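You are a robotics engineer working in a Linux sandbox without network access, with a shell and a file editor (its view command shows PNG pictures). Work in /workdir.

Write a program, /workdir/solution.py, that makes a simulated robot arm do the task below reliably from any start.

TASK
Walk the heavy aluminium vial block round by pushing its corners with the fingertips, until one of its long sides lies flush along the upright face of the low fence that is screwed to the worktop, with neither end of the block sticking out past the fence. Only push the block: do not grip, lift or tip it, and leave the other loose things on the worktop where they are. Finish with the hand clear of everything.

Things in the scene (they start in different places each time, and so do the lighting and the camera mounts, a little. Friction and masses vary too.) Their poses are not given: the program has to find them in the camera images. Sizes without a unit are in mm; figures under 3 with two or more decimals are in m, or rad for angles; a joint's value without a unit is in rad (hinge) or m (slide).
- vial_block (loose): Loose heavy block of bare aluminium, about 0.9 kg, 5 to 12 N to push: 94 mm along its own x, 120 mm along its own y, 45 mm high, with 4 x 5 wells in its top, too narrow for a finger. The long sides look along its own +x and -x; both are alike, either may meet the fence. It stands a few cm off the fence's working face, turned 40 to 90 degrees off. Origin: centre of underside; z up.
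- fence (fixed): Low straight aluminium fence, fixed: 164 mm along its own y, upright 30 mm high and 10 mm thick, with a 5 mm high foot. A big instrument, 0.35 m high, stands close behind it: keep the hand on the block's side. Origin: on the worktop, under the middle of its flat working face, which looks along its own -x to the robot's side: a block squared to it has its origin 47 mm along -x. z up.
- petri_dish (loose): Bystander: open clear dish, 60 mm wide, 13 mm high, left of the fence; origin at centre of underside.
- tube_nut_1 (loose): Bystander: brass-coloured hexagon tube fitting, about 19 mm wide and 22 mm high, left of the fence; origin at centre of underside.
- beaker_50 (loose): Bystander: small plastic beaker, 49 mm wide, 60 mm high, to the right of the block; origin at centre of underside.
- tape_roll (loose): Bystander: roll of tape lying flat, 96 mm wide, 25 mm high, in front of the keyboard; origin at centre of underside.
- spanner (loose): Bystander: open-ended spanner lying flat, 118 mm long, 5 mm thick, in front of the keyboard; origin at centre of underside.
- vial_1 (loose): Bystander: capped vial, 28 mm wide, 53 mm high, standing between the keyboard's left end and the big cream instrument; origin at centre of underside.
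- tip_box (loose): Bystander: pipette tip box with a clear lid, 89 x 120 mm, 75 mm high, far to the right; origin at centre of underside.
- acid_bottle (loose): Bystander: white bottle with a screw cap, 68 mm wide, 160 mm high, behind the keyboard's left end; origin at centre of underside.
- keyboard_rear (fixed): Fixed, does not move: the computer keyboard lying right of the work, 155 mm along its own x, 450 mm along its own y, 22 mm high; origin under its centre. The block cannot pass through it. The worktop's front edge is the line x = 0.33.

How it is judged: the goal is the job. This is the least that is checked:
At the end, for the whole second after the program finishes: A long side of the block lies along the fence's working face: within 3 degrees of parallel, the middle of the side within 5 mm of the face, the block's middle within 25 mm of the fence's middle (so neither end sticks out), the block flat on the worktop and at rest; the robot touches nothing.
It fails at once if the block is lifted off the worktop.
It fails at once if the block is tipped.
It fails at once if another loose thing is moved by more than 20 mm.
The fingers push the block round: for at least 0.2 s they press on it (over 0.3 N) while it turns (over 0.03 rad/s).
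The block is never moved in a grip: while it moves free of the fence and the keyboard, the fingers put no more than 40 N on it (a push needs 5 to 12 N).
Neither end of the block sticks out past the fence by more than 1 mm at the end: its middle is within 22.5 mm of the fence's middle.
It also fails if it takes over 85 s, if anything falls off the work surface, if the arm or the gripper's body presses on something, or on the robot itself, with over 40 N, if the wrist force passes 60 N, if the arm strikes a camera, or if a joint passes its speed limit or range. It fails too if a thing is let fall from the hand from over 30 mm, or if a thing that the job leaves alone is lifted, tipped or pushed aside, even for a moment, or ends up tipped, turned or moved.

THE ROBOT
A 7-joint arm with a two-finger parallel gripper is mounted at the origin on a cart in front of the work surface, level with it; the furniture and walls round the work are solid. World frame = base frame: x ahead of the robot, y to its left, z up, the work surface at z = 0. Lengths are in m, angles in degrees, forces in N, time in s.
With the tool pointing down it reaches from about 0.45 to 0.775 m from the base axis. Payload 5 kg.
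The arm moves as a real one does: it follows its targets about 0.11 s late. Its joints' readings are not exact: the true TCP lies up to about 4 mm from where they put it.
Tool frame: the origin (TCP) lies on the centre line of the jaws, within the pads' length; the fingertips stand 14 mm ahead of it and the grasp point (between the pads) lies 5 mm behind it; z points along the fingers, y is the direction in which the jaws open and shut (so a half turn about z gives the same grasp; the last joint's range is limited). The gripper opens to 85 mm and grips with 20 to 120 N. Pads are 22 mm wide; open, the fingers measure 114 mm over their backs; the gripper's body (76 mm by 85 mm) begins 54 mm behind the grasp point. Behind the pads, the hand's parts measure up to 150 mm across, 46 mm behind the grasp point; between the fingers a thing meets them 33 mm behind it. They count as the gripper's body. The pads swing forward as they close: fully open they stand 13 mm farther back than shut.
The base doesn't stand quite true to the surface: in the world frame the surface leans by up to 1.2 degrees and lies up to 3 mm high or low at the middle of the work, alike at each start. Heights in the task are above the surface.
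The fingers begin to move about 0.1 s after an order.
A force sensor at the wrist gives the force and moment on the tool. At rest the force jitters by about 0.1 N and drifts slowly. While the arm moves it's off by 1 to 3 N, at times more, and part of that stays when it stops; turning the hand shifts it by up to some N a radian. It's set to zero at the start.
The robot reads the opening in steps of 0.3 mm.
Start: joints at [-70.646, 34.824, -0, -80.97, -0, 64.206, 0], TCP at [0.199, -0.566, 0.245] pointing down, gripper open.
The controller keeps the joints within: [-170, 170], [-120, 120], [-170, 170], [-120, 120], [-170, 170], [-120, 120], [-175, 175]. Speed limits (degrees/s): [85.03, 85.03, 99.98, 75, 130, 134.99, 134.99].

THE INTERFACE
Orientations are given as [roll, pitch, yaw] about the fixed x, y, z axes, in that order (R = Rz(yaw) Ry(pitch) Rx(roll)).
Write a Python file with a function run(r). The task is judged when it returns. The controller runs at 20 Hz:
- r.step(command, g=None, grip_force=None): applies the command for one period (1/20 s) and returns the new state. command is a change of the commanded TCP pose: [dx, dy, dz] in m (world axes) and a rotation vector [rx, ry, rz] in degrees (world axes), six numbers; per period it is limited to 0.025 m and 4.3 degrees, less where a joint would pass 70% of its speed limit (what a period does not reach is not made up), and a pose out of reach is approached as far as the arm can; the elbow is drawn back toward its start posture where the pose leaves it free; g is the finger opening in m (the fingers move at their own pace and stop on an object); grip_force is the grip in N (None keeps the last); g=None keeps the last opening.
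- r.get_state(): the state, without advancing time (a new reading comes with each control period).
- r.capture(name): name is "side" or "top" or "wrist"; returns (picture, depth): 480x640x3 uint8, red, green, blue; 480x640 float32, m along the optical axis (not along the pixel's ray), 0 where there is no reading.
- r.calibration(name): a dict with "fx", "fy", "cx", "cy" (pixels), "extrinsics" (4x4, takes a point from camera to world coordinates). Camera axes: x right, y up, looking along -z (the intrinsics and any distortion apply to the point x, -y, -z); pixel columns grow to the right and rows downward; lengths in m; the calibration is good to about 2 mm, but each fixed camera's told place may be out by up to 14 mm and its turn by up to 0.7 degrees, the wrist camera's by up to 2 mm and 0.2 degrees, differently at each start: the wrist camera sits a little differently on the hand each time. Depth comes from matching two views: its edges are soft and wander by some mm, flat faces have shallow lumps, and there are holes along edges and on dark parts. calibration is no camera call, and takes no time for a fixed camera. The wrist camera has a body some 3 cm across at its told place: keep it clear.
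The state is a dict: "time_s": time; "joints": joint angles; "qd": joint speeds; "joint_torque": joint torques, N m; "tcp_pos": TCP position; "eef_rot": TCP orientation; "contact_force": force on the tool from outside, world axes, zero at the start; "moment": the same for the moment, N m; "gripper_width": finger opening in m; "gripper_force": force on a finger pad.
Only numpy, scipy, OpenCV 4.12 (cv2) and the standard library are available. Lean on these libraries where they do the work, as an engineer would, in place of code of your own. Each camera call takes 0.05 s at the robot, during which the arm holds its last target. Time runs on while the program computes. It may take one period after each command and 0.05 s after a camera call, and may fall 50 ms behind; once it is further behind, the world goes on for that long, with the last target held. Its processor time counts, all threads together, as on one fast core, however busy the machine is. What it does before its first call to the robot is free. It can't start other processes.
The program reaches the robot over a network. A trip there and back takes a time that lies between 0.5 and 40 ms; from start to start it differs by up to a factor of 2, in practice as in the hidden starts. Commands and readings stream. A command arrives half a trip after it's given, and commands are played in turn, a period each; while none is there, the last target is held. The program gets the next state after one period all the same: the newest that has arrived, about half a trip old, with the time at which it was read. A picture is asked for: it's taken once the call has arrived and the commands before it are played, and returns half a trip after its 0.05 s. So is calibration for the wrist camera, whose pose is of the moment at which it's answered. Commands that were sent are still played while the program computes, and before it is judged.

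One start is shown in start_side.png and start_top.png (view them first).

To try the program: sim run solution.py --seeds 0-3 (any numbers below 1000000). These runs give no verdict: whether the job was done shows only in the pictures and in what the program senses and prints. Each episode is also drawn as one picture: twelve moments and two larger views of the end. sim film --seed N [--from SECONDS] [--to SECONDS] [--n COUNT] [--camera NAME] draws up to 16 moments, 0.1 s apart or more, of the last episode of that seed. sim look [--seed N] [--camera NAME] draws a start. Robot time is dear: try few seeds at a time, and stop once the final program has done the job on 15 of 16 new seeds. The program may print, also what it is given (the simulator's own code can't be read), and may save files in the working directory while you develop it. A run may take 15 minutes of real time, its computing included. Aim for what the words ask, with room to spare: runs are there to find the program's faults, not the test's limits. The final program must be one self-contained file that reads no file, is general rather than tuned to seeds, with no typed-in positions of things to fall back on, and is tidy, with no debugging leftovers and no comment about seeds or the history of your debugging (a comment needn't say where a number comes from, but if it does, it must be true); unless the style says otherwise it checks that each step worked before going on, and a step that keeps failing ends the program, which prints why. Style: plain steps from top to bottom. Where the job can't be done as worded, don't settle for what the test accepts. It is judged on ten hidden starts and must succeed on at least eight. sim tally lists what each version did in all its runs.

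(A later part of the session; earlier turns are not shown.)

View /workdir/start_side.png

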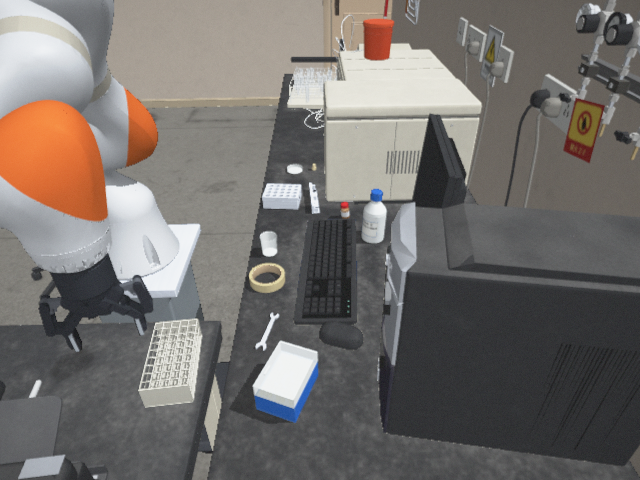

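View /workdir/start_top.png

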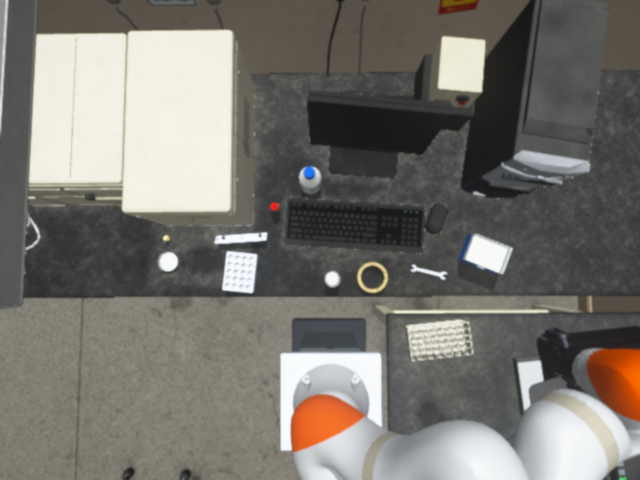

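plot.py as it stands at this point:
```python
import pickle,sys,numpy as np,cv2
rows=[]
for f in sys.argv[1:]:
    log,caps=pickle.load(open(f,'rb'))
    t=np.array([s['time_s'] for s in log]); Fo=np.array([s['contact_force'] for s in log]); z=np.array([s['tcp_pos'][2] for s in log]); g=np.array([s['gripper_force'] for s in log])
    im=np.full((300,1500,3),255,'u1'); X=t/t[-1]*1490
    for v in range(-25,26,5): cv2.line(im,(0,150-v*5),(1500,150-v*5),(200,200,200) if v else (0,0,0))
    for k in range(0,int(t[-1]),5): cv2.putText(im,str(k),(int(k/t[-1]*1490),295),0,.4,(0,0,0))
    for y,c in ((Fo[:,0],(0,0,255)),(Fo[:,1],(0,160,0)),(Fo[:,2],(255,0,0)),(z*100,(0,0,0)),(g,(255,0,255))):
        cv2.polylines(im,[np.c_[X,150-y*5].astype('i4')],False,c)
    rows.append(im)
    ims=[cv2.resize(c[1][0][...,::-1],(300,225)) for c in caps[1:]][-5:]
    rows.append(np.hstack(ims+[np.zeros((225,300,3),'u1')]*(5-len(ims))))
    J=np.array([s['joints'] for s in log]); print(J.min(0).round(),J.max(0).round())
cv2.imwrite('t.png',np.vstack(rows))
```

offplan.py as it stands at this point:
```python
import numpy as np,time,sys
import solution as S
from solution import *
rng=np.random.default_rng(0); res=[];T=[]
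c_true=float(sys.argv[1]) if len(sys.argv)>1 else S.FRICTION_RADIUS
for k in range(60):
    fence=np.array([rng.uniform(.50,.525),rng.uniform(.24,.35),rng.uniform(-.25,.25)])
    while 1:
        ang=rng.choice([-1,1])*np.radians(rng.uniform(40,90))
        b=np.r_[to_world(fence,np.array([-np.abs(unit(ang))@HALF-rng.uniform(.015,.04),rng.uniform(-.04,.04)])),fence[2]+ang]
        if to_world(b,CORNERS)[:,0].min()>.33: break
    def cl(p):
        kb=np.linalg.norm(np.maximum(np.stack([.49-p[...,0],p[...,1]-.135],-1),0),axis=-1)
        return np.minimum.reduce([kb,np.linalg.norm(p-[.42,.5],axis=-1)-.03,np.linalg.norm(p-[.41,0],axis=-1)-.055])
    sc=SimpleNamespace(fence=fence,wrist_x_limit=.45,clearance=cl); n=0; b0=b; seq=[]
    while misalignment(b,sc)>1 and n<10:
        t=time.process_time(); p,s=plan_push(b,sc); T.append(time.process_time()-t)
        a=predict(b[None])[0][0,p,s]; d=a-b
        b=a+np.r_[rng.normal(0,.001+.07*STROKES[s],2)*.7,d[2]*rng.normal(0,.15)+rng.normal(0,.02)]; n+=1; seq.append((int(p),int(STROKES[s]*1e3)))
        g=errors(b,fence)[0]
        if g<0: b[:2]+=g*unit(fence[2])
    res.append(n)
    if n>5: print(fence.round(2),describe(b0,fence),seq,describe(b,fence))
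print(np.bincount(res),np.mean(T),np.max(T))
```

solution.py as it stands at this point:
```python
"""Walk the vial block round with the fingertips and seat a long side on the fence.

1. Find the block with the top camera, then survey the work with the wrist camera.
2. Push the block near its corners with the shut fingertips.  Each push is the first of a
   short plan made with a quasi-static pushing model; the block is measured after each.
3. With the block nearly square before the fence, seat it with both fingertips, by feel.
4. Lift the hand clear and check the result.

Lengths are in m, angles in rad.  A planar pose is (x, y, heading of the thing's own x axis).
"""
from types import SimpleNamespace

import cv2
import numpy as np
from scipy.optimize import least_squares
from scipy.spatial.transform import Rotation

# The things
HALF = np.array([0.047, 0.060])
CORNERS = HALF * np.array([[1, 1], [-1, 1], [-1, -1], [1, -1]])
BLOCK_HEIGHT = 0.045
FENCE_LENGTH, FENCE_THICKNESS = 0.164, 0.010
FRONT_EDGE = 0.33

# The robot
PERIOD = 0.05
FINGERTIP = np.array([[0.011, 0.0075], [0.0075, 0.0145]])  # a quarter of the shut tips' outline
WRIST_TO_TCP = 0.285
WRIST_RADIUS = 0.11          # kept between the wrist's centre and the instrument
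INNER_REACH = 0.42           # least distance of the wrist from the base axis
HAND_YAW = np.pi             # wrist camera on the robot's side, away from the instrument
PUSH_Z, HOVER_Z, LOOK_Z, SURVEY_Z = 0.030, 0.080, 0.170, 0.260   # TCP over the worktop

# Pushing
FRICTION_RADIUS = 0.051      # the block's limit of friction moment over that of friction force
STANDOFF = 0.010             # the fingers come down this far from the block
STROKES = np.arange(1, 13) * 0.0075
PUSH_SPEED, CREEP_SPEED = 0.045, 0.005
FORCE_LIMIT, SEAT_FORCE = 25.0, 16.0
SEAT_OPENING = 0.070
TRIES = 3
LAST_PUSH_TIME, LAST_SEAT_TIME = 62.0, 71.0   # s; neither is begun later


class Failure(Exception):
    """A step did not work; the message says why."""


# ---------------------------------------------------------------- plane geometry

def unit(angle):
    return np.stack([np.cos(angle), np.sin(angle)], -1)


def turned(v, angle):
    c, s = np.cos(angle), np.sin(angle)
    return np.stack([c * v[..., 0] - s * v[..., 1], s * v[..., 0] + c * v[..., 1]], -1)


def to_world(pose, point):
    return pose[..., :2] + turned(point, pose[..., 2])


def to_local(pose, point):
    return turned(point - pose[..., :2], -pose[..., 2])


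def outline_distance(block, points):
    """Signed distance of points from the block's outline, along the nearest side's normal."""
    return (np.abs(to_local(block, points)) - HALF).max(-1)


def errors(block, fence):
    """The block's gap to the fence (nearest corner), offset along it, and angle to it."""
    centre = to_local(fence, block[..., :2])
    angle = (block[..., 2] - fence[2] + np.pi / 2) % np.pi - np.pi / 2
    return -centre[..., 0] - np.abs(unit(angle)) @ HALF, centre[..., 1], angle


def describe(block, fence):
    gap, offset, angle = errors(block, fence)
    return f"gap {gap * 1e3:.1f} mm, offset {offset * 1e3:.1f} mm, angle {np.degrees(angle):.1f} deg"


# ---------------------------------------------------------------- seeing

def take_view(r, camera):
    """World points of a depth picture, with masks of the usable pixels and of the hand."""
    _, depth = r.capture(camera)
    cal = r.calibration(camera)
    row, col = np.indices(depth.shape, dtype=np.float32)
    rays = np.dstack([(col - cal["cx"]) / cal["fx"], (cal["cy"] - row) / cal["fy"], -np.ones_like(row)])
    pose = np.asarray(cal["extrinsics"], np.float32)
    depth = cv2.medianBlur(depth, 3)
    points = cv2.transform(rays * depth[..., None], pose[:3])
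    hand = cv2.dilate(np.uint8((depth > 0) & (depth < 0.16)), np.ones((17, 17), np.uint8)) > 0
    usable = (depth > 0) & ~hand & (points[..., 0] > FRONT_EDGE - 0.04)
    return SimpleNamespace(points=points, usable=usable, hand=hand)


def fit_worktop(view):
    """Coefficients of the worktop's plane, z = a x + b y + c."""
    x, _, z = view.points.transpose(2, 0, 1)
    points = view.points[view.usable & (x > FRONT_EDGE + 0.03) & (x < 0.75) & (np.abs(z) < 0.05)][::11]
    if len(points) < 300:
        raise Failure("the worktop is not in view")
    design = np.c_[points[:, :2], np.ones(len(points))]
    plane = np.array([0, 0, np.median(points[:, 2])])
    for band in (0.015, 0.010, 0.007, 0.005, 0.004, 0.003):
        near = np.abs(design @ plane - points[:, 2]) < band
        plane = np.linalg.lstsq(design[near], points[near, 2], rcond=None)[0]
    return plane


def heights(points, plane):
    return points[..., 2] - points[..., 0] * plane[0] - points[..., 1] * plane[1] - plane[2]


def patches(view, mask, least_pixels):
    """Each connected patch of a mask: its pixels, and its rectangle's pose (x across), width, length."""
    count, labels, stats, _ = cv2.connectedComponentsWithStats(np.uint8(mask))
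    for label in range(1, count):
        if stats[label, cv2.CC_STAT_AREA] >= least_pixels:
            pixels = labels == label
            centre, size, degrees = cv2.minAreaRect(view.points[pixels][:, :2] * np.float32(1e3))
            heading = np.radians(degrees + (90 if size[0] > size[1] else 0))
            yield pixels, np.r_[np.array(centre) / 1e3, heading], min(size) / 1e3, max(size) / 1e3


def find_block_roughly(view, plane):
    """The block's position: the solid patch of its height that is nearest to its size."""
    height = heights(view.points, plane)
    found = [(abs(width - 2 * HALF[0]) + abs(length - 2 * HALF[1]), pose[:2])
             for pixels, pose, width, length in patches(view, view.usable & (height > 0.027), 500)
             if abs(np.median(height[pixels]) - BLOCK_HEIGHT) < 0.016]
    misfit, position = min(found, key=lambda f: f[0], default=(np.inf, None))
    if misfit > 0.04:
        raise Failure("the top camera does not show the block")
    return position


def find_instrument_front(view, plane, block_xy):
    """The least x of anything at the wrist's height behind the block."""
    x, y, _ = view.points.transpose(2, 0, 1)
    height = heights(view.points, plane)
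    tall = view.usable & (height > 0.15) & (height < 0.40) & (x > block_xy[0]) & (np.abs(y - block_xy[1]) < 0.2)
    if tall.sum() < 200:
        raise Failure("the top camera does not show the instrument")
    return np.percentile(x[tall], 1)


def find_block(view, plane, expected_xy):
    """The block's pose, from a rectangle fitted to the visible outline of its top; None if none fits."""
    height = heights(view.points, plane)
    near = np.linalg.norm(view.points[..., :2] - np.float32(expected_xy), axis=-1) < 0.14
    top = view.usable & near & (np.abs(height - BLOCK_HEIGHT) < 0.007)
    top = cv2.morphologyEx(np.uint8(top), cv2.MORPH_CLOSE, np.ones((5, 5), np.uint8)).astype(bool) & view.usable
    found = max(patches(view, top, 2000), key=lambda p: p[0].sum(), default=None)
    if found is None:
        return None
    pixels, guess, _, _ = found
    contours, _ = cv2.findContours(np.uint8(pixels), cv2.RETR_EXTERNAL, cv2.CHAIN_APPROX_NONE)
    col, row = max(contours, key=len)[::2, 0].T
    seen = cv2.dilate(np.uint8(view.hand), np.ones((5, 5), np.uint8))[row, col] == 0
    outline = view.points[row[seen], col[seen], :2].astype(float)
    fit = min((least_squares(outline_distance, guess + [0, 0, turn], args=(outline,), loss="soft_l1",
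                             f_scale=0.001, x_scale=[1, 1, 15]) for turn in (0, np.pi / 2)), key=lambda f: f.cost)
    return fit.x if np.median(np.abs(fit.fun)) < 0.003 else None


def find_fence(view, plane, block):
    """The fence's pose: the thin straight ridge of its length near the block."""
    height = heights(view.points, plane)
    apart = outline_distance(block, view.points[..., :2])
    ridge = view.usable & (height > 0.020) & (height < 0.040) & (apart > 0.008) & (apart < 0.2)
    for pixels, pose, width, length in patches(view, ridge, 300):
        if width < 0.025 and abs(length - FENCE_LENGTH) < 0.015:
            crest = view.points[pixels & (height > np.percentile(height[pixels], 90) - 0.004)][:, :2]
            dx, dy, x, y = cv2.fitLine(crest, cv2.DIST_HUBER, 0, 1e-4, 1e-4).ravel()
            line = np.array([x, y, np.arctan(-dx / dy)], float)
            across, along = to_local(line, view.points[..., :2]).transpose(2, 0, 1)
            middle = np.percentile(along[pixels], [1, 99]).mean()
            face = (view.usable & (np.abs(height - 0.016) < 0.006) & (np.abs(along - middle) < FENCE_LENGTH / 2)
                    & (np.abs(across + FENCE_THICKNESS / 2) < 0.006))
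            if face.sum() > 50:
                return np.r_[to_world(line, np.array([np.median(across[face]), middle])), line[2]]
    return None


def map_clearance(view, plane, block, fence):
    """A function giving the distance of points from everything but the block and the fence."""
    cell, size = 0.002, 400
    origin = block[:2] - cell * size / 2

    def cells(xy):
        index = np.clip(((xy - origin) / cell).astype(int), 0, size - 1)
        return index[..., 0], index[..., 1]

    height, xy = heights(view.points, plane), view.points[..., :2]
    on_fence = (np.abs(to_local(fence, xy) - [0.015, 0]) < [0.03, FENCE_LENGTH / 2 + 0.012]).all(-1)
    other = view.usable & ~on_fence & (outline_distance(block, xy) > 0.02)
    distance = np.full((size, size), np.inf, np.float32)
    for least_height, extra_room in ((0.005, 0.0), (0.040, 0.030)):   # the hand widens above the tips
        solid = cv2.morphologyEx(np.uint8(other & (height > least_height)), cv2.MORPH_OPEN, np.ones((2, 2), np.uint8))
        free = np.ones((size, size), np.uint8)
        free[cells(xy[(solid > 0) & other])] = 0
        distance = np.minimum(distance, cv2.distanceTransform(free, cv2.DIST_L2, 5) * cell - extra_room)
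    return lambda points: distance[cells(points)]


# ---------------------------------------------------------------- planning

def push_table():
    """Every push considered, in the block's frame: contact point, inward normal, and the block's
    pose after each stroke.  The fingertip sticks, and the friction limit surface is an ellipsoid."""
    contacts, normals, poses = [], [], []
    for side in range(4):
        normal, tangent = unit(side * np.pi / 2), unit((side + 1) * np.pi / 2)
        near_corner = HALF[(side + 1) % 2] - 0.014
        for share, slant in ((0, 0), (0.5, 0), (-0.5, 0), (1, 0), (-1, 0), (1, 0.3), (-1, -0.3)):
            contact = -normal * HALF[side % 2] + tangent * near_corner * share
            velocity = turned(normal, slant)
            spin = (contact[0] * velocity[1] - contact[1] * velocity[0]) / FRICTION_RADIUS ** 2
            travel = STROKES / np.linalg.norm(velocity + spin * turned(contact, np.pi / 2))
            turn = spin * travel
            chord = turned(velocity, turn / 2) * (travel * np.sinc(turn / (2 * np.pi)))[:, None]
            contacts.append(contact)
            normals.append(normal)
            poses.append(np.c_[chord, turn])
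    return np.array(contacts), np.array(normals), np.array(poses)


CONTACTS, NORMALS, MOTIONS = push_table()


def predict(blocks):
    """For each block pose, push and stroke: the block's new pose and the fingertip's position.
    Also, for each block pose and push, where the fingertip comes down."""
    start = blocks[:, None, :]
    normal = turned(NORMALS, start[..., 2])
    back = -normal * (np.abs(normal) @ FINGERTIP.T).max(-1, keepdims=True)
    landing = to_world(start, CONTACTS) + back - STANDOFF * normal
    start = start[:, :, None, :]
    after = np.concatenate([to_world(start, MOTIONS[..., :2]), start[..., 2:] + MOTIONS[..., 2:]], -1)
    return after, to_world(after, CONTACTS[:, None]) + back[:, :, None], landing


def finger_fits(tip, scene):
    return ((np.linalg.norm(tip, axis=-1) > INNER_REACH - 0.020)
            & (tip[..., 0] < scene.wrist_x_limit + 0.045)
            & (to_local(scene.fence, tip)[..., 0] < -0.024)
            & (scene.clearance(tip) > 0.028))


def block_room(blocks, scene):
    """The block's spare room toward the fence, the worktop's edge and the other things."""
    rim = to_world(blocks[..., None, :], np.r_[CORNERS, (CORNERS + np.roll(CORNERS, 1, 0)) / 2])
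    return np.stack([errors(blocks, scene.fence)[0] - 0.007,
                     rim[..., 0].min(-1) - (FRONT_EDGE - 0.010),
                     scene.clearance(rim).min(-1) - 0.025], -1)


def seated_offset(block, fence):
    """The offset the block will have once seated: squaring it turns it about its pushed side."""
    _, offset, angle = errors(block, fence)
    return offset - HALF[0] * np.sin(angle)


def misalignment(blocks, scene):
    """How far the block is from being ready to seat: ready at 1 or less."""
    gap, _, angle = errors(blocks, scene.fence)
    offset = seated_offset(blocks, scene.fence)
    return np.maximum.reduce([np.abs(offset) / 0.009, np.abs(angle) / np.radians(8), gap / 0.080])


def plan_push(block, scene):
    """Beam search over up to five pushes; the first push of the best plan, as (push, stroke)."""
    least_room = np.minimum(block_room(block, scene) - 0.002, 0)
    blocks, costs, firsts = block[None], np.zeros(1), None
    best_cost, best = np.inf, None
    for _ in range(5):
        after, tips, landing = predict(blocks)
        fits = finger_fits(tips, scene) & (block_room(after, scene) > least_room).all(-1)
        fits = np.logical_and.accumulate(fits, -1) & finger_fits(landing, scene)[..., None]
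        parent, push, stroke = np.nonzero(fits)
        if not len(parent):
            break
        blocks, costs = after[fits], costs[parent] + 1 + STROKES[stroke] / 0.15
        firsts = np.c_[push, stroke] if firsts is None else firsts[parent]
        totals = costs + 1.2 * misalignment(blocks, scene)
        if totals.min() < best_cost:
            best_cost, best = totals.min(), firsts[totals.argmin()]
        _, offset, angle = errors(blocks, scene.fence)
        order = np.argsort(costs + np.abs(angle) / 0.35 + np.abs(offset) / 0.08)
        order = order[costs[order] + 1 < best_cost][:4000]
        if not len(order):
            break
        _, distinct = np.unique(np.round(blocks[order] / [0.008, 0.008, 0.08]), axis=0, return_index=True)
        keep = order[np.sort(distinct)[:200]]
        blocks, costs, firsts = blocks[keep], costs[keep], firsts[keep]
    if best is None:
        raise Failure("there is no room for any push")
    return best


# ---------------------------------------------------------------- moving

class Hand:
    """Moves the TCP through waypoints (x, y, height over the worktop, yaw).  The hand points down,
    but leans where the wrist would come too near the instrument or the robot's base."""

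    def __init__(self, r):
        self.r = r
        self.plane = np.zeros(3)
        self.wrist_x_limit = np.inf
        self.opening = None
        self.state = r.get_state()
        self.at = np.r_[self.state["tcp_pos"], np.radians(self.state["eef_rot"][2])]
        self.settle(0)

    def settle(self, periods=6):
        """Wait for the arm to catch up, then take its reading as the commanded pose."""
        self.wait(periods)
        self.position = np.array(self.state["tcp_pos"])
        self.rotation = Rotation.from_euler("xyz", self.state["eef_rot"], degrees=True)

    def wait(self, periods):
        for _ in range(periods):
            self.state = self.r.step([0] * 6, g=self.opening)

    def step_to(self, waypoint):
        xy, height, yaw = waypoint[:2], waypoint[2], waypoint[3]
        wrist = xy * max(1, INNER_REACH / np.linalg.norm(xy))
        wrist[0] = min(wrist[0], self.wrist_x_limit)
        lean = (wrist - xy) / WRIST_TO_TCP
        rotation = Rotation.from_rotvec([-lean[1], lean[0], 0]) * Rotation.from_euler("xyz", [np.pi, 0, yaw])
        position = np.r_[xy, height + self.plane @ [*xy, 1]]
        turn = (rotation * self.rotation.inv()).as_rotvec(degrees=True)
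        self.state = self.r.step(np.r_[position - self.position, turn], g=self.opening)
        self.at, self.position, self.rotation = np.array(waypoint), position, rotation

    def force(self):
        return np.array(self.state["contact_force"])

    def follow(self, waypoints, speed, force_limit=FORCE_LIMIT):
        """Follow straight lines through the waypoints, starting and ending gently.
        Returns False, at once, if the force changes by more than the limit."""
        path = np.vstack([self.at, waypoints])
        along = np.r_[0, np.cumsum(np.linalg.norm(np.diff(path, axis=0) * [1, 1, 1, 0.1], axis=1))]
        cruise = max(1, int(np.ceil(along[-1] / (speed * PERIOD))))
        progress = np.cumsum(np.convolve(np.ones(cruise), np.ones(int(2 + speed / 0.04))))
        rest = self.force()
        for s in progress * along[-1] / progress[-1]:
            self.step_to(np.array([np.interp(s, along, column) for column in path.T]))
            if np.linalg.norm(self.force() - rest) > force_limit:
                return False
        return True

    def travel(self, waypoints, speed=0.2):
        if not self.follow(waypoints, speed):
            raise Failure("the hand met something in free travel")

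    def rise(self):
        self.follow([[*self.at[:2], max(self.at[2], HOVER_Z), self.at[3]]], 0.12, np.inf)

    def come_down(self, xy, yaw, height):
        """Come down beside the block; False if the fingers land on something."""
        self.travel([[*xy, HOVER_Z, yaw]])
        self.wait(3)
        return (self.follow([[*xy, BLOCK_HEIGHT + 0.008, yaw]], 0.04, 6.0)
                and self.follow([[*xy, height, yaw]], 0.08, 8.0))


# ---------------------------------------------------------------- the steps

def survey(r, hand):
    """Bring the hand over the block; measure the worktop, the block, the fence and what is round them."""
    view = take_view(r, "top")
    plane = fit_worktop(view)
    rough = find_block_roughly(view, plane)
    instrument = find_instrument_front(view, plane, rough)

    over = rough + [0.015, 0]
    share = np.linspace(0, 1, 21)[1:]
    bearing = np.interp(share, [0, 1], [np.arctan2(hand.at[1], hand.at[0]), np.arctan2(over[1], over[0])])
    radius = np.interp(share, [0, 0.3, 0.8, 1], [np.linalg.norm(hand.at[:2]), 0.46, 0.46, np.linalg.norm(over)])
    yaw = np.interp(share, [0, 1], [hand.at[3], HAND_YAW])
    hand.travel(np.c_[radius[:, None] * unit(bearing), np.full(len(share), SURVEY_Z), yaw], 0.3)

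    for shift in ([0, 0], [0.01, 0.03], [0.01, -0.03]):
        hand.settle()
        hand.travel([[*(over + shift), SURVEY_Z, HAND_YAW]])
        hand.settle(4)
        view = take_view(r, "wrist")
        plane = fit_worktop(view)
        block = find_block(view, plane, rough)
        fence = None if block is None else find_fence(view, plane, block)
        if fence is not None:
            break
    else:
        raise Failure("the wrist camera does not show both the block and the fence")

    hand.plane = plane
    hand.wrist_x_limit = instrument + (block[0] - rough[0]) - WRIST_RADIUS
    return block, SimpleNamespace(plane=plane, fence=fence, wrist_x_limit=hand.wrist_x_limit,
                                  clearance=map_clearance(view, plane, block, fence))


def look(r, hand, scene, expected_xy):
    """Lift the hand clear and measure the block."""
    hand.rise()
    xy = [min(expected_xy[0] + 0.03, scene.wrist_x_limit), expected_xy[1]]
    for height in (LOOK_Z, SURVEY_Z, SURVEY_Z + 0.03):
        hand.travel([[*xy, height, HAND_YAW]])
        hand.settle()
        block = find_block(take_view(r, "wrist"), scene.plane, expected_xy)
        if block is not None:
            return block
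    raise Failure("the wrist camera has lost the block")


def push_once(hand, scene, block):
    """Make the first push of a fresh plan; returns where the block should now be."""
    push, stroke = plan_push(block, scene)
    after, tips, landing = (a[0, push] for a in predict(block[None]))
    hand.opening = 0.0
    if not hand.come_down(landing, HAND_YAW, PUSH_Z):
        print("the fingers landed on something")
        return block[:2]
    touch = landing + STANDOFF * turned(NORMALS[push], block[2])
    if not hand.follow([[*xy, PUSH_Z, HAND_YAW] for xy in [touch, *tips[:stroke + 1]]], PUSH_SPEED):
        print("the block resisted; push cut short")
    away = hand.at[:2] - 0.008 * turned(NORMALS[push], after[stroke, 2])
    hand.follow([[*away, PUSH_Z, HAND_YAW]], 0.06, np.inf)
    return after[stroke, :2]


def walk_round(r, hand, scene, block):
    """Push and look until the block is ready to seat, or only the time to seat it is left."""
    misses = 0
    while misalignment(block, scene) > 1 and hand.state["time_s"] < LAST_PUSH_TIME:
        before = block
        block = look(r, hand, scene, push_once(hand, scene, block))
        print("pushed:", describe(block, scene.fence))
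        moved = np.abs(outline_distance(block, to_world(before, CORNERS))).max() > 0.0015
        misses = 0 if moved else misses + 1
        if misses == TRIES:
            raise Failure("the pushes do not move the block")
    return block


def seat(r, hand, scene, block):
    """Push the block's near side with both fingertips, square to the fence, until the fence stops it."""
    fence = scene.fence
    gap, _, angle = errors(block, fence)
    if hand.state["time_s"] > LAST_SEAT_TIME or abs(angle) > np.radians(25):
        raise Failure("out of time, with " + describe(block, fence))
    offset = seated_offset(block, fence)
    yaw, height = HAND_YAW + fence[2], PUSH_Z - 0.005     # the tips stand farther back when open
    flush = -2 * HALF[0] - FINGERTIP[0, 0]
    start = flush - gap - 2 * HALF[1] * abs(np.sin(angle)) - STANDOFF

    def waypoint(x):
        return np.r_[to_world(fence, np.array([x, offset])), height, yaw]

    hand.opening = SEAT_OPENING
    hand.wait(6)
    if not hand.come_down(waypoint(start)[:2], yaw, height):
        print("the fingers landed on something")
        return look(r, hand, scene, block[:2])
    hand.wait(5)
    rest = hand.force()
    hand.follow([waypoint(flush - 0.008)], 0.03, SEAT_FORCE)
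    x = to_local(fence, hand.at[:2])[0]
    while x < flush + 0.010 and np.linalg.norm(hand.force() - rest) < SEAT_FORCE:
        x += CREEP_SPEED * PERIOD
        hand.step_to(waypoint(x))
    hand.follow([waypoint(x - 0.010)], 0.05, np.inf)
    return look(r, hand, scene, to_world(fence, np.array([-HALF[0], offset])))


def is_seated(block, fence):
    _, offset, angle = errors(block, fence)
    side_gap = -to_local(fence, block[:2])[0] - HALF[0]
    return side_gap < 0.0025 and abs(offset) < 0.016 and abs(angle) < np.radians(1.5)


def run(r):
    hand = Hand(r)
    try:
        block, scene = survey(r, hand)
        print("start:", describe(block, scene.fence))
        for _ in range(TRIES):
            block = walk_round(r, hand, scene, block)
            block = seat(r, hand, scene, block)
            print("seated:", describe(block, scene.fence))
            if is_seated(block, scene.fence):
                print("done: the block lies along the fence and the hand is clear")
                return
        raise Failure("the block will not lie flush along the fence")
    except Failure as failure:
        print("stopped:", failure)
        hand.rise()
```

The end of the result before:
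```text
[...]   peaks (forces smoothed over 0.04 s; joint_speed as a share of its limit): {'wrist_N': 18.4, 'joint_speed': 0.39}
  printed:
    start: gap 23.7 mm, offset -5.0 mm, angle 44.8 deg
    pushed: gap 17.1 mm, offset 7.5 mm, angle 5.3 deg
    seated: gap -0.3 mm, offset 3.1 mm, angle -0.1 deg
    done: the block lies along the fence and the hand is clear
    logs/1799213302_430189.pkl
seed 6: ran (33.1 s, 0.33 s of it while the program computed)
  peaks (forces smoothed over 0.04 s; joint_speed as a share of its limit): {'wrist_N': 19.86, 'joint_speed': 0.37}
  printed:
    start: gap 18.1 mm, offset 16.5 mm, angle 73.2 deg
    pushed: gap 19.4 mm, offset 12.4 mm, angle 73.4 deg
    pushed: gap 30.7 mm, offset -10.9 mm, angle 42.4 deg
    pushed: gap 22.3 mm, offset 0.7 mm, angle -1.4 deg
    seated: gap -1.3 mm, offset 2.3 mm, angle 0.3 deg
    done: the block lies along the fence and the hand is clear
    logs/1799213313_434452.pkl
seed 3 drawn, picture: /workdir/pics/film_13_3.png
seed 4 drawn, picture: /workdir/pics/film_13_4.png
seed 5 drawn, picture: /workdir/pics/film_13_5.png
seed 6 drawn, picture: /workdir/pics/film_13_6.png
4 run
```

```bash
cd /workdir; cat solution.py - devtail.py > dev2.py <<'E'

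_w=walk_round; _n=[0]
def walk_round(r,hand,scene,block):
    _n[0]+=1
    if _n[0]==1:
        sc=SimpleNamespace(**vars(scene)); sc.fence=np.r_[to_world(scene.fence,np.array([0,.03*(1 if block[1]>.31 else -1)])),scene.fence[2]]
        return _w(r,hand,sc,block)
    return _w(r,hand,scene,block)
E
sim run dev2.py --seeds 7-8; python3 plot.py $(ls logs/* | tail -3)
```

View /workdir/t.png

```text
seed 7: ran (40.16 s, 0.18 s of it while the program computed)
  peaks (forces smoothed over 0.04 s; joint_speed as a share of its limit): {'wrist_N': 19.17, 'joint_speed': 0.41}
  printed:
    start: gap 20.7 mm, offset 36.0 mm, angle -58.2 deg
    pushed: gap 16.7 mm, offset -13.8 mm, angle -20.4 deg
    pushed: gap 28.2 mm, offset 0.2 mm, angle -0.8 deg
    seated: gap -0.3 mm, offset 31.7 mm, angle -0.3 deg
    pushed: gap 0.2 mm, offset 3.5 mm, angle 0.3 deg
    seated: gap -0.4 mm, offset 3.8 mm, angle -0.5 deg
    done: the block lies along the fence and the hand is clear
    logs/1799213367_448652.pkl
seed 8: ran (60.8 s, 0.26 s of it while the program computed)
  peaks (forces smoothed over 0.04 s; joint_speed as a share of its limit): {'wrist_N': 19.47, 'joint_speed': 0.39}
  printed:
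    start: gap 22.0 mm, offset -4.7 mm, angle 77.6 deg
    pushed: gap 7.7 mm, offset -0.7 mm, angle 26.5 deg
    pushed: gap 11.9 mm, offset 5.8 mm, angle 6.2 deg
    seated: gap -0.6 mm, offset 30.8 mm, angle -0.1 deg
    pushed: gap -0.3 mm, offset 36.4 mm, angle 0.1 deg
    pushed: gap -0.3 mm, offset 32.1 mm, angle -1.5 deg
    pushed: gap -0.5 mm, offset 26.6 mm, angle -2.1 deg
    pushed: gap 0.1 mm, offset 13.5 mm, angle -2.8 deg
    pushed: gap 0.7 mm, offset 0.6 mm, angle -3.8 deg
    seated: gap -0.6 mm, offset 3.2 mm, angle -0.1 deg
    done: the block lies along the fence and the hand is clear
    logs/1799213384_428883.pkl
seed 7 drawn, picture: /workdir/pics/film_15_7.png
seed 8 drawn, picture: /workdir/pics/film_15_8.png
2 run
[ -71.   18.   -1. -118.  -20.   23. -148.] [ 40.  51.  40. -81.   0.  64.  -0.]
[ -71.   18.   -2. -106.  -22.   31. -147.] [ 46.  57.  39. -76.   1.  67.  -0.]
[ -71.   18.   -2. -114.  -21.   26. -148.] [ 47.  58.  40. -75.   1.  64.  -0.]
```

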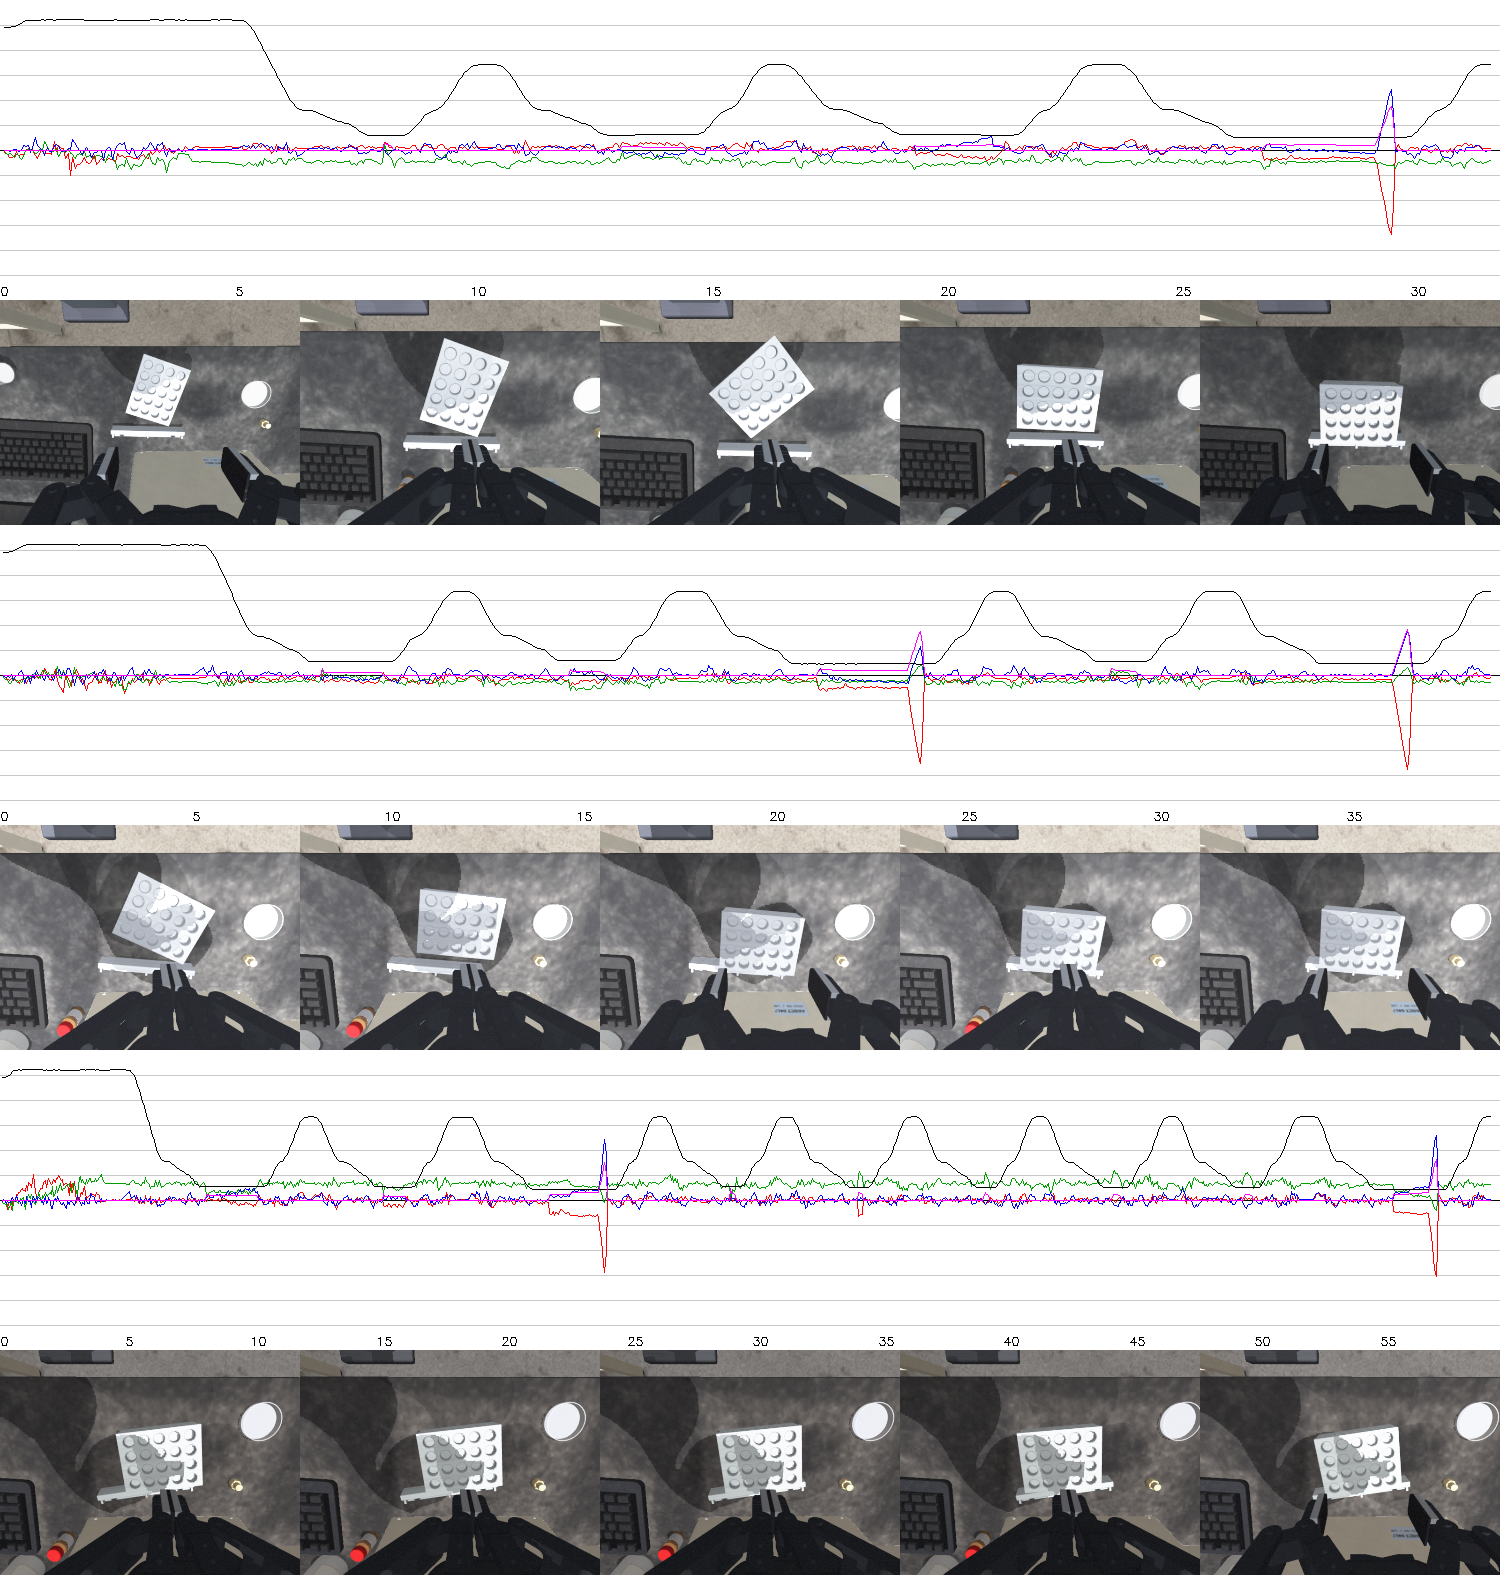

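```bash
cd /workdir; python3 - <<'E'
s=open('solution.py').read()
def rep(a,b):
    global s
    assert s.count(a)==1,a
    s=s.replace(a,b)
rep('''def map_clearance(view, plane, block, fence):
    """A function giving the distance of points from everything but the block and the fence."""''',
'''def map_clearance(view, plane, block, fence, least_height):
    """A function giving the distance of points from all that is this high, but for the block and the fence."""''')
i=s.index("    distance = np.full((size"); j=s.index("    return lambda points")
s=s[:i]+'''    solid = cv2.morphologyEx(np.uint8(other & (height > least_height)), cv2.MORPH_OPEN, np.ones((2, 2), np.uint8))
    free = np.ones((size, size), np.uint8)
    free[cells(xy[(solid > 0) & other])] = 0
    distance = cv2.distanceTransform(free, cv2.DIST_L2, 5) * cell
'''+s[j:]
rep('''            & (scene.clearance(tip) > 0.028))''','''            & (scene.clearance(tip) > 0.028)
            & (scene.tall_clearance(tip) > 0.058))     # the hand widens above the tips''')
rep('''def finger_fits(tip, scene):
''','''def finger_fits(tip, scene):
    """Whether the fingertip is within reach there, with the hand clear of the fence and the other things."""
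''')
rep('''clearance=map_clearance(view, plane, block, fence))''','''clearance=map_clearance(view, plane, block, fence, 0.005),
                                  tall_clearance=map_clearance(view, plane, block, fence, 0.040))''')
open('solution.py','w').write(s)
E
sed -i 's/clearance=cl)/clearance=cl,tall_clearance=lambda p:.56-p[...,0])/' offplan.py; python3 offplan.py; sim run solution.py --seeds 100-107
```

```text
[ 0  6 28 21  4  1] 0.0534166564109589 0.18682708800000003
seed 100: ran (21.41 s, 0.15 s of it while the program computed)
  peaks (forces smoothed over 0.04 s; joint_speed as a share of its limit): {'wrist_N': 20.4, 'joint_speed': 0.39}
  printed:
    start: gap 14.6 mm, offset 12.1 mm, angle -49.0 deg
    pushed: gap 16.5 mm, offset -6.8 mm, angle -2.9 deg
    seated: gap -0.2 mm, offset -4.4 mm, angle -0.1 deg
    done: the block lies along the fence and the hand is clear
seed 101: ran (28.86 s, 0.24 s of it while the program computed)
  peaks (forces smoothed over 0.04 s; joint_speed as a share of its limit): {'wrist_N': 17.57, 'joint_speed': 0.38}
  printed:
    start: gap 26.7 mm, offset 39.3 mm, angle 76.7 deg
    pushed: gap 13.8 mm, offset 72.5 mm, angle 25.6 deg
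    pushed: gap 18.7 mm, offset 0.7 mm, angle -4.7 deg
    seated: gap -0.6 mm, offset 5.3 mm, angle -0.2 deg
    done: the block lies along the fence and the hand is clear
seed 102: ran (34.07 s, 0.2 s of it while the program computed)
  peaks (forces smoothed over 0.04 s; joint_speed as a share of its limit): {'wrist_N': 18.8, 'joint_speed': 0.39}
  printed:
    start: gap 27.8 mm, offset 1.7 mm, angle -83.5 deg
    pushed: gap 9.6 mm, offset -29.5 mm, angle -37.8 deg
    pushed: gap 10.4 mm, offset -34.0 mm, angle -26.4 deg
    pushed: gap 24.9 mm, offset 0.7 mm, angle 1.6 deg
    seated: gap -0.6 mm, offset -0.0 mm, angle -0.1 deg
    done: the block lies along the fence and the hand is clear
seed 103: ran (27.7 s, 0.28 s of it while the program computed)
  peaks (forces smoothed over 0.04 s; joint_speed as a share of its limit): {'wrist_N': 18.94, 'joint_speed': 0.35}
  printed:
    start: gap 19.9 mm, offset -27.5 mm, angle -74.2 deg
    pushed: gap 43.3 mm, offset 1.9 mm, angle -29.6 deg
    pushed: gap 17.6 mm, offset -10.7 mm, angle -4.8 deg
    seated: gap -0.8 mm, offset -6.8 mm, angle -0.3 deg
    done: the block lies along the fence and the hand is clear
seed 104: ran (28.54 s, 0.23 s of it while the program computed)
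  peaks (forces smoothed over 0.04 s; joint_speed as a share of its limit): {'wrist_N': 18.55, 'joint_speed': 0.4}
  printed:
    start: gap 28.4 mm, offset 25.4 mm, angle 81.2 deg
    pushed: gap 34.3 mm, offset -7.8 mm, angle 31.5 deg
    pushed: gap 30.6 mm, offset -1.4 mm, angle -0.5 deg
    seated: gap -1.2 mm, offset -0.9 mm, angle 0.1 deg
    done: the block lies along the fence and the hand is clear
seed 105: ran (28.87 s, 0.25 s of it while the program computed)
  peaks (forces smoothed over 0.04 s; joint_speed as a share of its limit): {'wrist_N': 18.6, 'joint_speed': 0.4}
  printed:
    start: gap 31.0 mm, offset -19.5 mm, angle -85.0 deg
    pushed: gap 36.4 mm, offset 15.4 mm, angle -44.8 deg
    pushed: gap 23.6 mm, offset 3.7 mm, angle 2.0 deg
    seated: gap -1.2 mm, offset 2.2 mm, angle 0.4 deg
    done: the block lies along the fence and the hand is clear
seed 106: ran (29.39 s, 0.28 s of it while the program computed)
  peaks (forces smoothed over 0.04 s; joint_speed as a share of its limit): {'wrist_N': 18.09, 'joint_speed': 0.34}
  printed:
    start: gap 13.8 mm, offset -23.4 mm, angle 59.5 deg
    pushed: gap 26.5 mm, offset -39.8 mm, angle 46.6 deg
    pushed: gap 73.8 mm, offset 11.3 mm, angle 5.0 deg
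    seated: gap -1.7 mm, offset 8.0 mm, angle -0.3 deg
    done: the block lies along the fence and the hand is clear
seed 107: ran (21.63 s, 0.12 s of it while the program computed)
  peaks (forces smoothed over 0.04 s; joint_speed as a share of its limit): {'wrist_N': 18.18, 'joint_speed': 0.35}
  printed:
    start: gap 19.5 mm, offset -28.2 mm, angle -41.7 deg
    pushed: gap 24.6 mm, offset 4.1 mm, angle 1.8 deg
    seated: gap -1.8 mm, offset 2.8 mm, angle -0.5 deg
    done: the block lies along the fence and the hand is clear
seed 100 drawn, picture: /workdir/pics/film_23_100.png
seed 101 drawn, picture: /workdir/pics/film_23_101.png
seed 102 drawn, picture: /workdir/pics/film_23_102.png
seed 103 drawn, picture: /workdir/pics/film_23_103.png
seed 104 drawn, picture: /workdir/pics/film_23_104.png
seed 105 drawn, picture: /workdir/pics/film_23_105.png
seed 106 drawn, picture: /workdir/pics/film_23_106.png
seed 107 drawn, picture: /workdir/pics/film_23_107.png
8 run
```

```bash
cd /workdir; sim film --seed 106 --from 14 --to 28 --n 12 --camera wrist
```

```text
picture: /workdir/pics/part_0_106.png
```

View /workdir/pics/part_0_106.png

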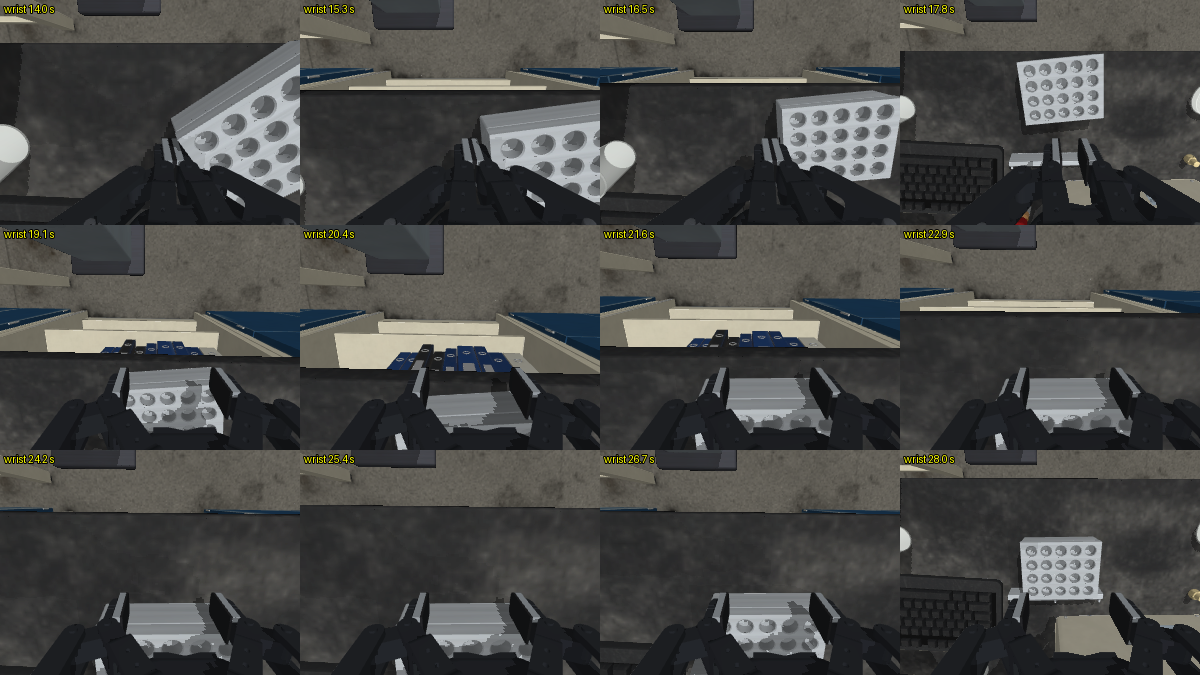

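```bash
cd /workdir; sim run solution.py --seeds 108-115; sim tally; python3 - <<'E'
import cv2,glob,numpy as np
ims=[cv2.resize(cv2.imread(sorted(glob.glob(f'pics/film_*_{s}.png'))[-1])[675+60:675+360,100:500],(400,300)) for s in range(100,116)]
cv2.imwrite('t.png',np.vstack([np.hstack(ims[i:i+4]) for i in range(0,16,4)]))
E
```

View /workdir/t.png

```text
seed 108: ran (21.56 s, 0.14 s of it while the program computed)
  peaks (forces smoothed over 0.04 s; joint_speed as a share of its limit): {'wrist_N': 19.81, 'joint_speed': 0.37}
  printed:
    start: gap 20.8 mm, offset -29.2 mm, angle -50.5 deg
    pushed: gap 19.4 mm, offset 3.3 mm, angle -2.3 deg
    seated: gap -1.0 mm, offset 5.5 mm, angle 0.2 deg
    done: the block lies along the fence and the hand is clear
seed 109: ran (28.38 s, 0.22 s of it while the program computed)
  peaks (forces smoothed over 0.04 s; joint_speed as a share of its limit): {'wrist_N': 19.85, 'joint_speed': 0.37}
  printed:
    start: gap 32.9 mm, offset -18.6 mm, angle -89.6 deg
    pushed: gap 24.5 mm, offset 16.8 mm, angle -41.5 deg
    pushed: gap 16.1 mm, offset 7.1 mm, angle 0.5 deg
    seated: gap -1.3 mm, offset 6.6 mm, angle -0.1 deg
    done: the block lies along the fence and the hand is clear
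seed 110: ran (26.84 s, 0.18 s of it while the program computed)
  peaks (forces smoothed over 0.04 s; joint_speed as a share of its limit): {'wrist_N': 18.13, 'joint_speed': 0.38}
  printed:
    start: gap 24.5 mm, offset 30.8 mm, angle -68.3 deg
    pushed: gap 15.6 mm, offset 8.5 mm, angle -30.7 deg
    pushed: gap 11.4 mm, offset 2.9 mm, angle 1.1 deg
    seated: gap 0.7 mm, offset 2.2 mm, angle 0.3 deg
    done: the block lies along the fence and the hand is clear
seed 111: ran (21.42 s, 0.15 s of it while the program computed)
  peaks (forces smoothed over 0.04 s; joint_speed as a share of its limit): {'wrist_N': 17.37, 'joint_speed': 0.34}
  printed:
    start: gap 16.4 mm, offset -26.4 mm, angle -42.8 deg
    pushed: gap 22.2 mm, offset 5.0 mm, angle 0.9 deg
    seated: gap -1.6 mm, offset 4.9 mm, angle 0.1 deg
    done: the block lies along the fence and the hand is clear
seed 112: ran (28.34 s, 0.17 s of it while the program computed)
  peaks (forces smoothed over 0.04 s; joint_speed as a share of its limit): {'wrist_N': 18.22, 'joint_speed': 0.41}
  printed:
    start: gap 23.6 mm, offset 6.1 mm, angle 66.0 deg
    pushed: gap 17.2 mm, offset 22.8 mm, angle 37.1 deg
    pushed: gap 26.0 mm, offset -1.0 mm, angle 3.2 deg
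    seated: gap -1.1 mm, offset -3.2 mm, angle -0.1 deg
    done: the block lies along the fence and the hand is clear
seed 113: ran (28.33 s, 0.17 s of it while the program computed)
  peaks (forces smoothed over 0.04 s; joint_speed as a share of its limit): {'wrist_N': 17.88, 'joint_speed': 0.38}
  printed:
    start: gap 18.4 mm, offset 44.8 mm, angle 57.0 deg
    pushed: gap 15.6 mm, offset 62.1 mm, angle 24.3 deg
    pushed: gap 23.2 mm, offset 2.8 mm, angle 1.2 deg
    seated: gap -0.9 mm, offset 1.8 mm, angle -0.2 deg
    done: the block lies along the fence and the hand is clear
seed 114: ran (33.76 s, 0.29 s of it while the program computed)
  peaks (forces smoothed over 0.04 s; joint_speed as a share of its limit): {'wrist_N': 19.63, 'joint_speed': 0.36}
  printed:
    start: gap 32.4 mm, offset 18.0 mm, angle -88.9 deg
    pushed: gap 11.4 mm, offset 54.1 mm, angle 40.5 deg
    pushed: gap 11.3 mm, offset 35.9 mm, angle 13.6 deg
    pushed: gap 20.3 mm, offset 0.9 mm, angle -1.8 deg
    seated: gap -0.7 mm, offset 2.5 mm, angle -0.1 deg
    done: the block lies along the fence and the hand is clear
seed 115: ran (29.57 s, 0.21 s of it while the program computed)
  peaks (forces smoothed over 0.04 s; joint_speed as a share of its limit): {'wrist_N': 17.92, 'joint_speed': 0.36}
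  printed:
    start: gap 32.4 mm, offset -25.2 mm, angle 80.7 deg
    pushed: gap 35.1 mm, offset 20.4 mm, angle -51.8 deg
    pushed: gap 36.3 mm, offset -0.4 mm, angle -2.7 deg
    seated: gap -1.6 mm, offset 2.0 mm, angle -0.1 deg
    done: the block lies along the fence and the hand is clear
seed 108 drawn, picture: /workdir/pics/film_31_108.png
seed 109 drawn, picture: /workdir/pics/film_31_109.png
seed 110 drawn, picture: /workdir/pics/film_31_110.png
seed 111 drawn, picture: /workdir/pics/film_31_111.png
seed 112 drawn, picture: /workdir/pics/film_31_112.png
seed 113 drawn, picture: /workdir/pics/film_31_113.png
seed 114 drawn, picture: /workdir/pics/film_31_114.png
seed 115 drawn, picture: /workdir/pics/film_31_115.png
8 run
version 1, grab.py: 6 runs, on seeds 0-5; peak wrist force 0 N, highest fall 0 mm, largest shift of a thing to be left alone 0 mm
version 2, grab2.py: 1 runs, on seeds 1; peak wrist force 1 N, highest fall 0 mm, largest shift of a thing to be left alone 0 mm
version 3, dev.py: 2 runs, on seeds 1-2; peak wrist force 23 N, highest fall 0 mm, largest shift of a thing to be left alone 0 mm
version 4, dev.py: 4 runs, on seeds 3-6; peak wrist force 20 N, highest fall 0 mm, largest shift of a thing to be left alone 0 mm
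version 5, dev2.py: 2 runs, on seeds 7-8; peak wrist force 20 N, highest fall 0 mm, largest shift of a thing to be left alone 0 mm
version 6, solution.py as it stands: 16 runs, on seeds 100-115; peak wrist force 20 N, highest fall 0 mm, largest shift of a thing to be left alone 0 mm
```

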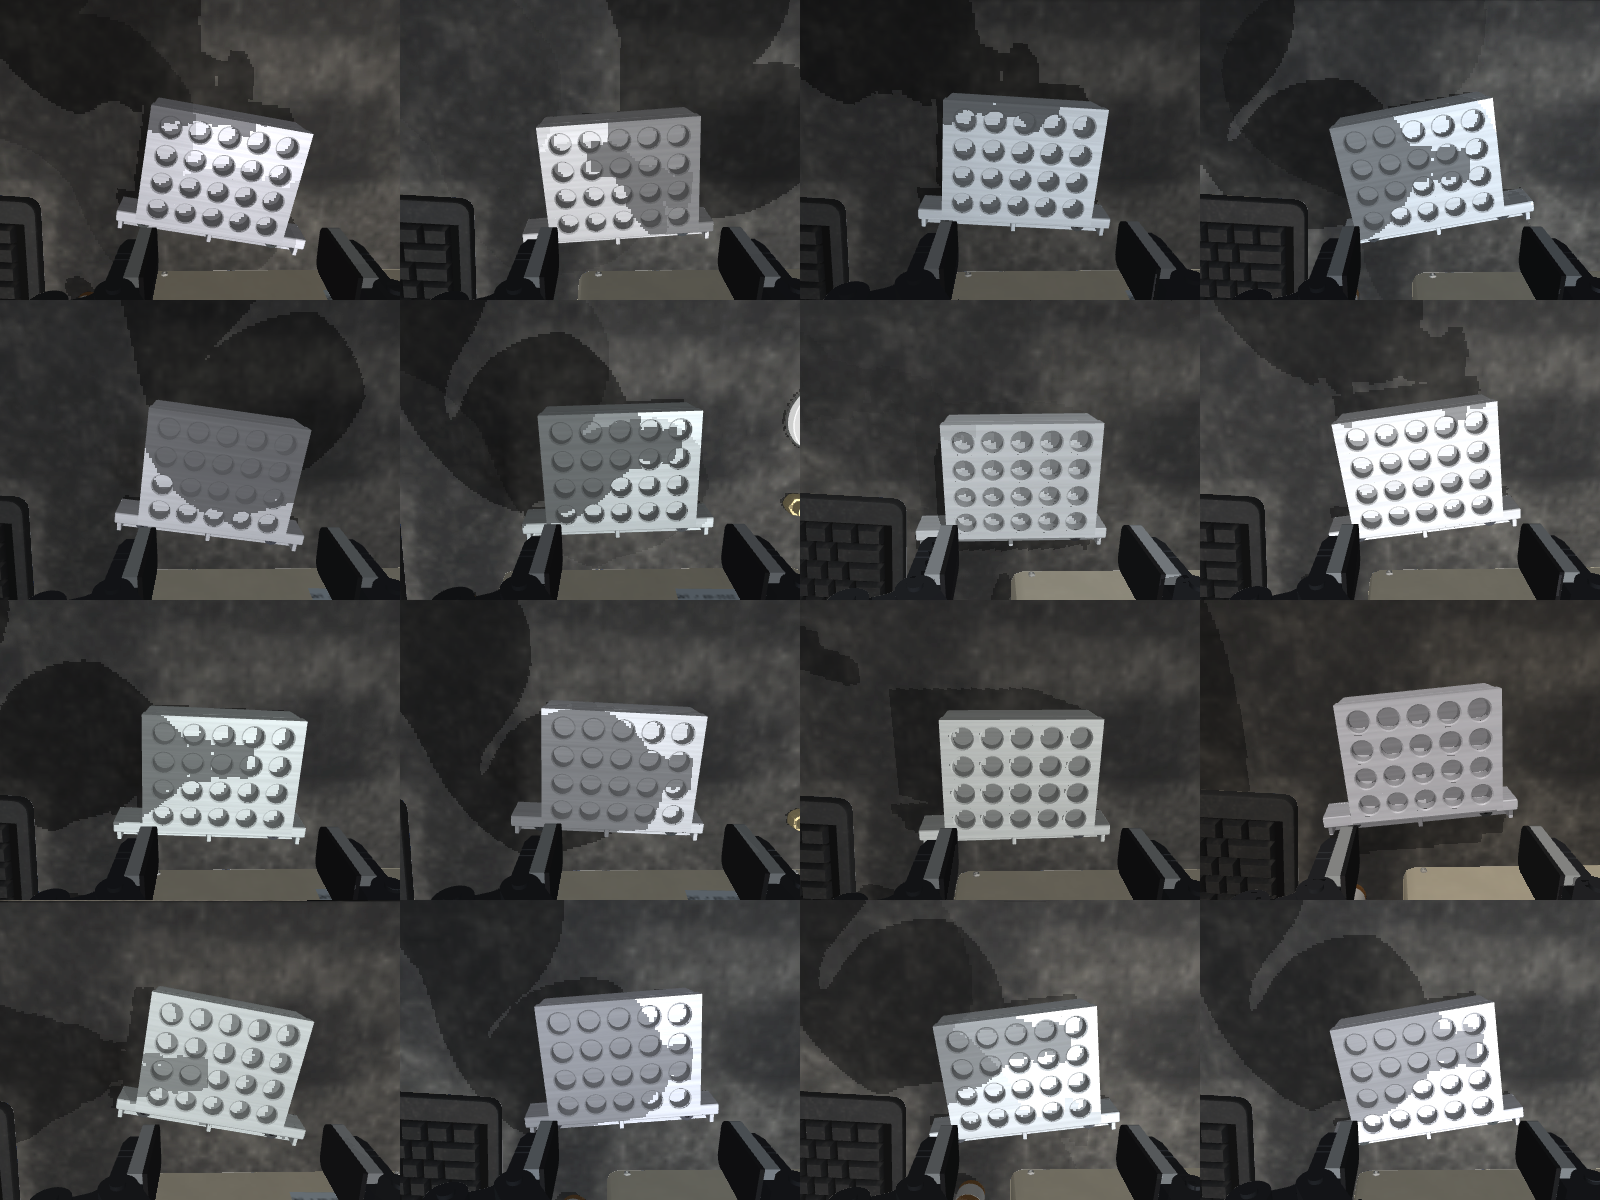

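```bash
cd /workdir; grep -n "print\|open(\|seed\|import" solution.py; wc -l solution.py; rm -rf dev.py dev2.py devtail.py grab*.py v*.py off*.py plot.py t.png data logs __pycache__; ls
```

```text
11:from types import SimpleNamespace
13:import cv2
14:import numpy as np
15:from scipy.optimize import least_squares
16:from scipy.spatial.transform import Rotation
429:        print("the fingers landed on something")
433:        print("the block resisted; push cut short")
445:        print("pushed:", describe(block, scene.fence))
470:        print("the fingers landed on something")
493:        print("start:", describe(block, scene.fence))
497:            print("seated:", describe(block, scene.fence))
499:                print("done: the block lies along the fence and the hand is clear")
503:        print("stopped:", failure)
504 solution.py
pics
solution.py
start_side.png
start_top.png
```

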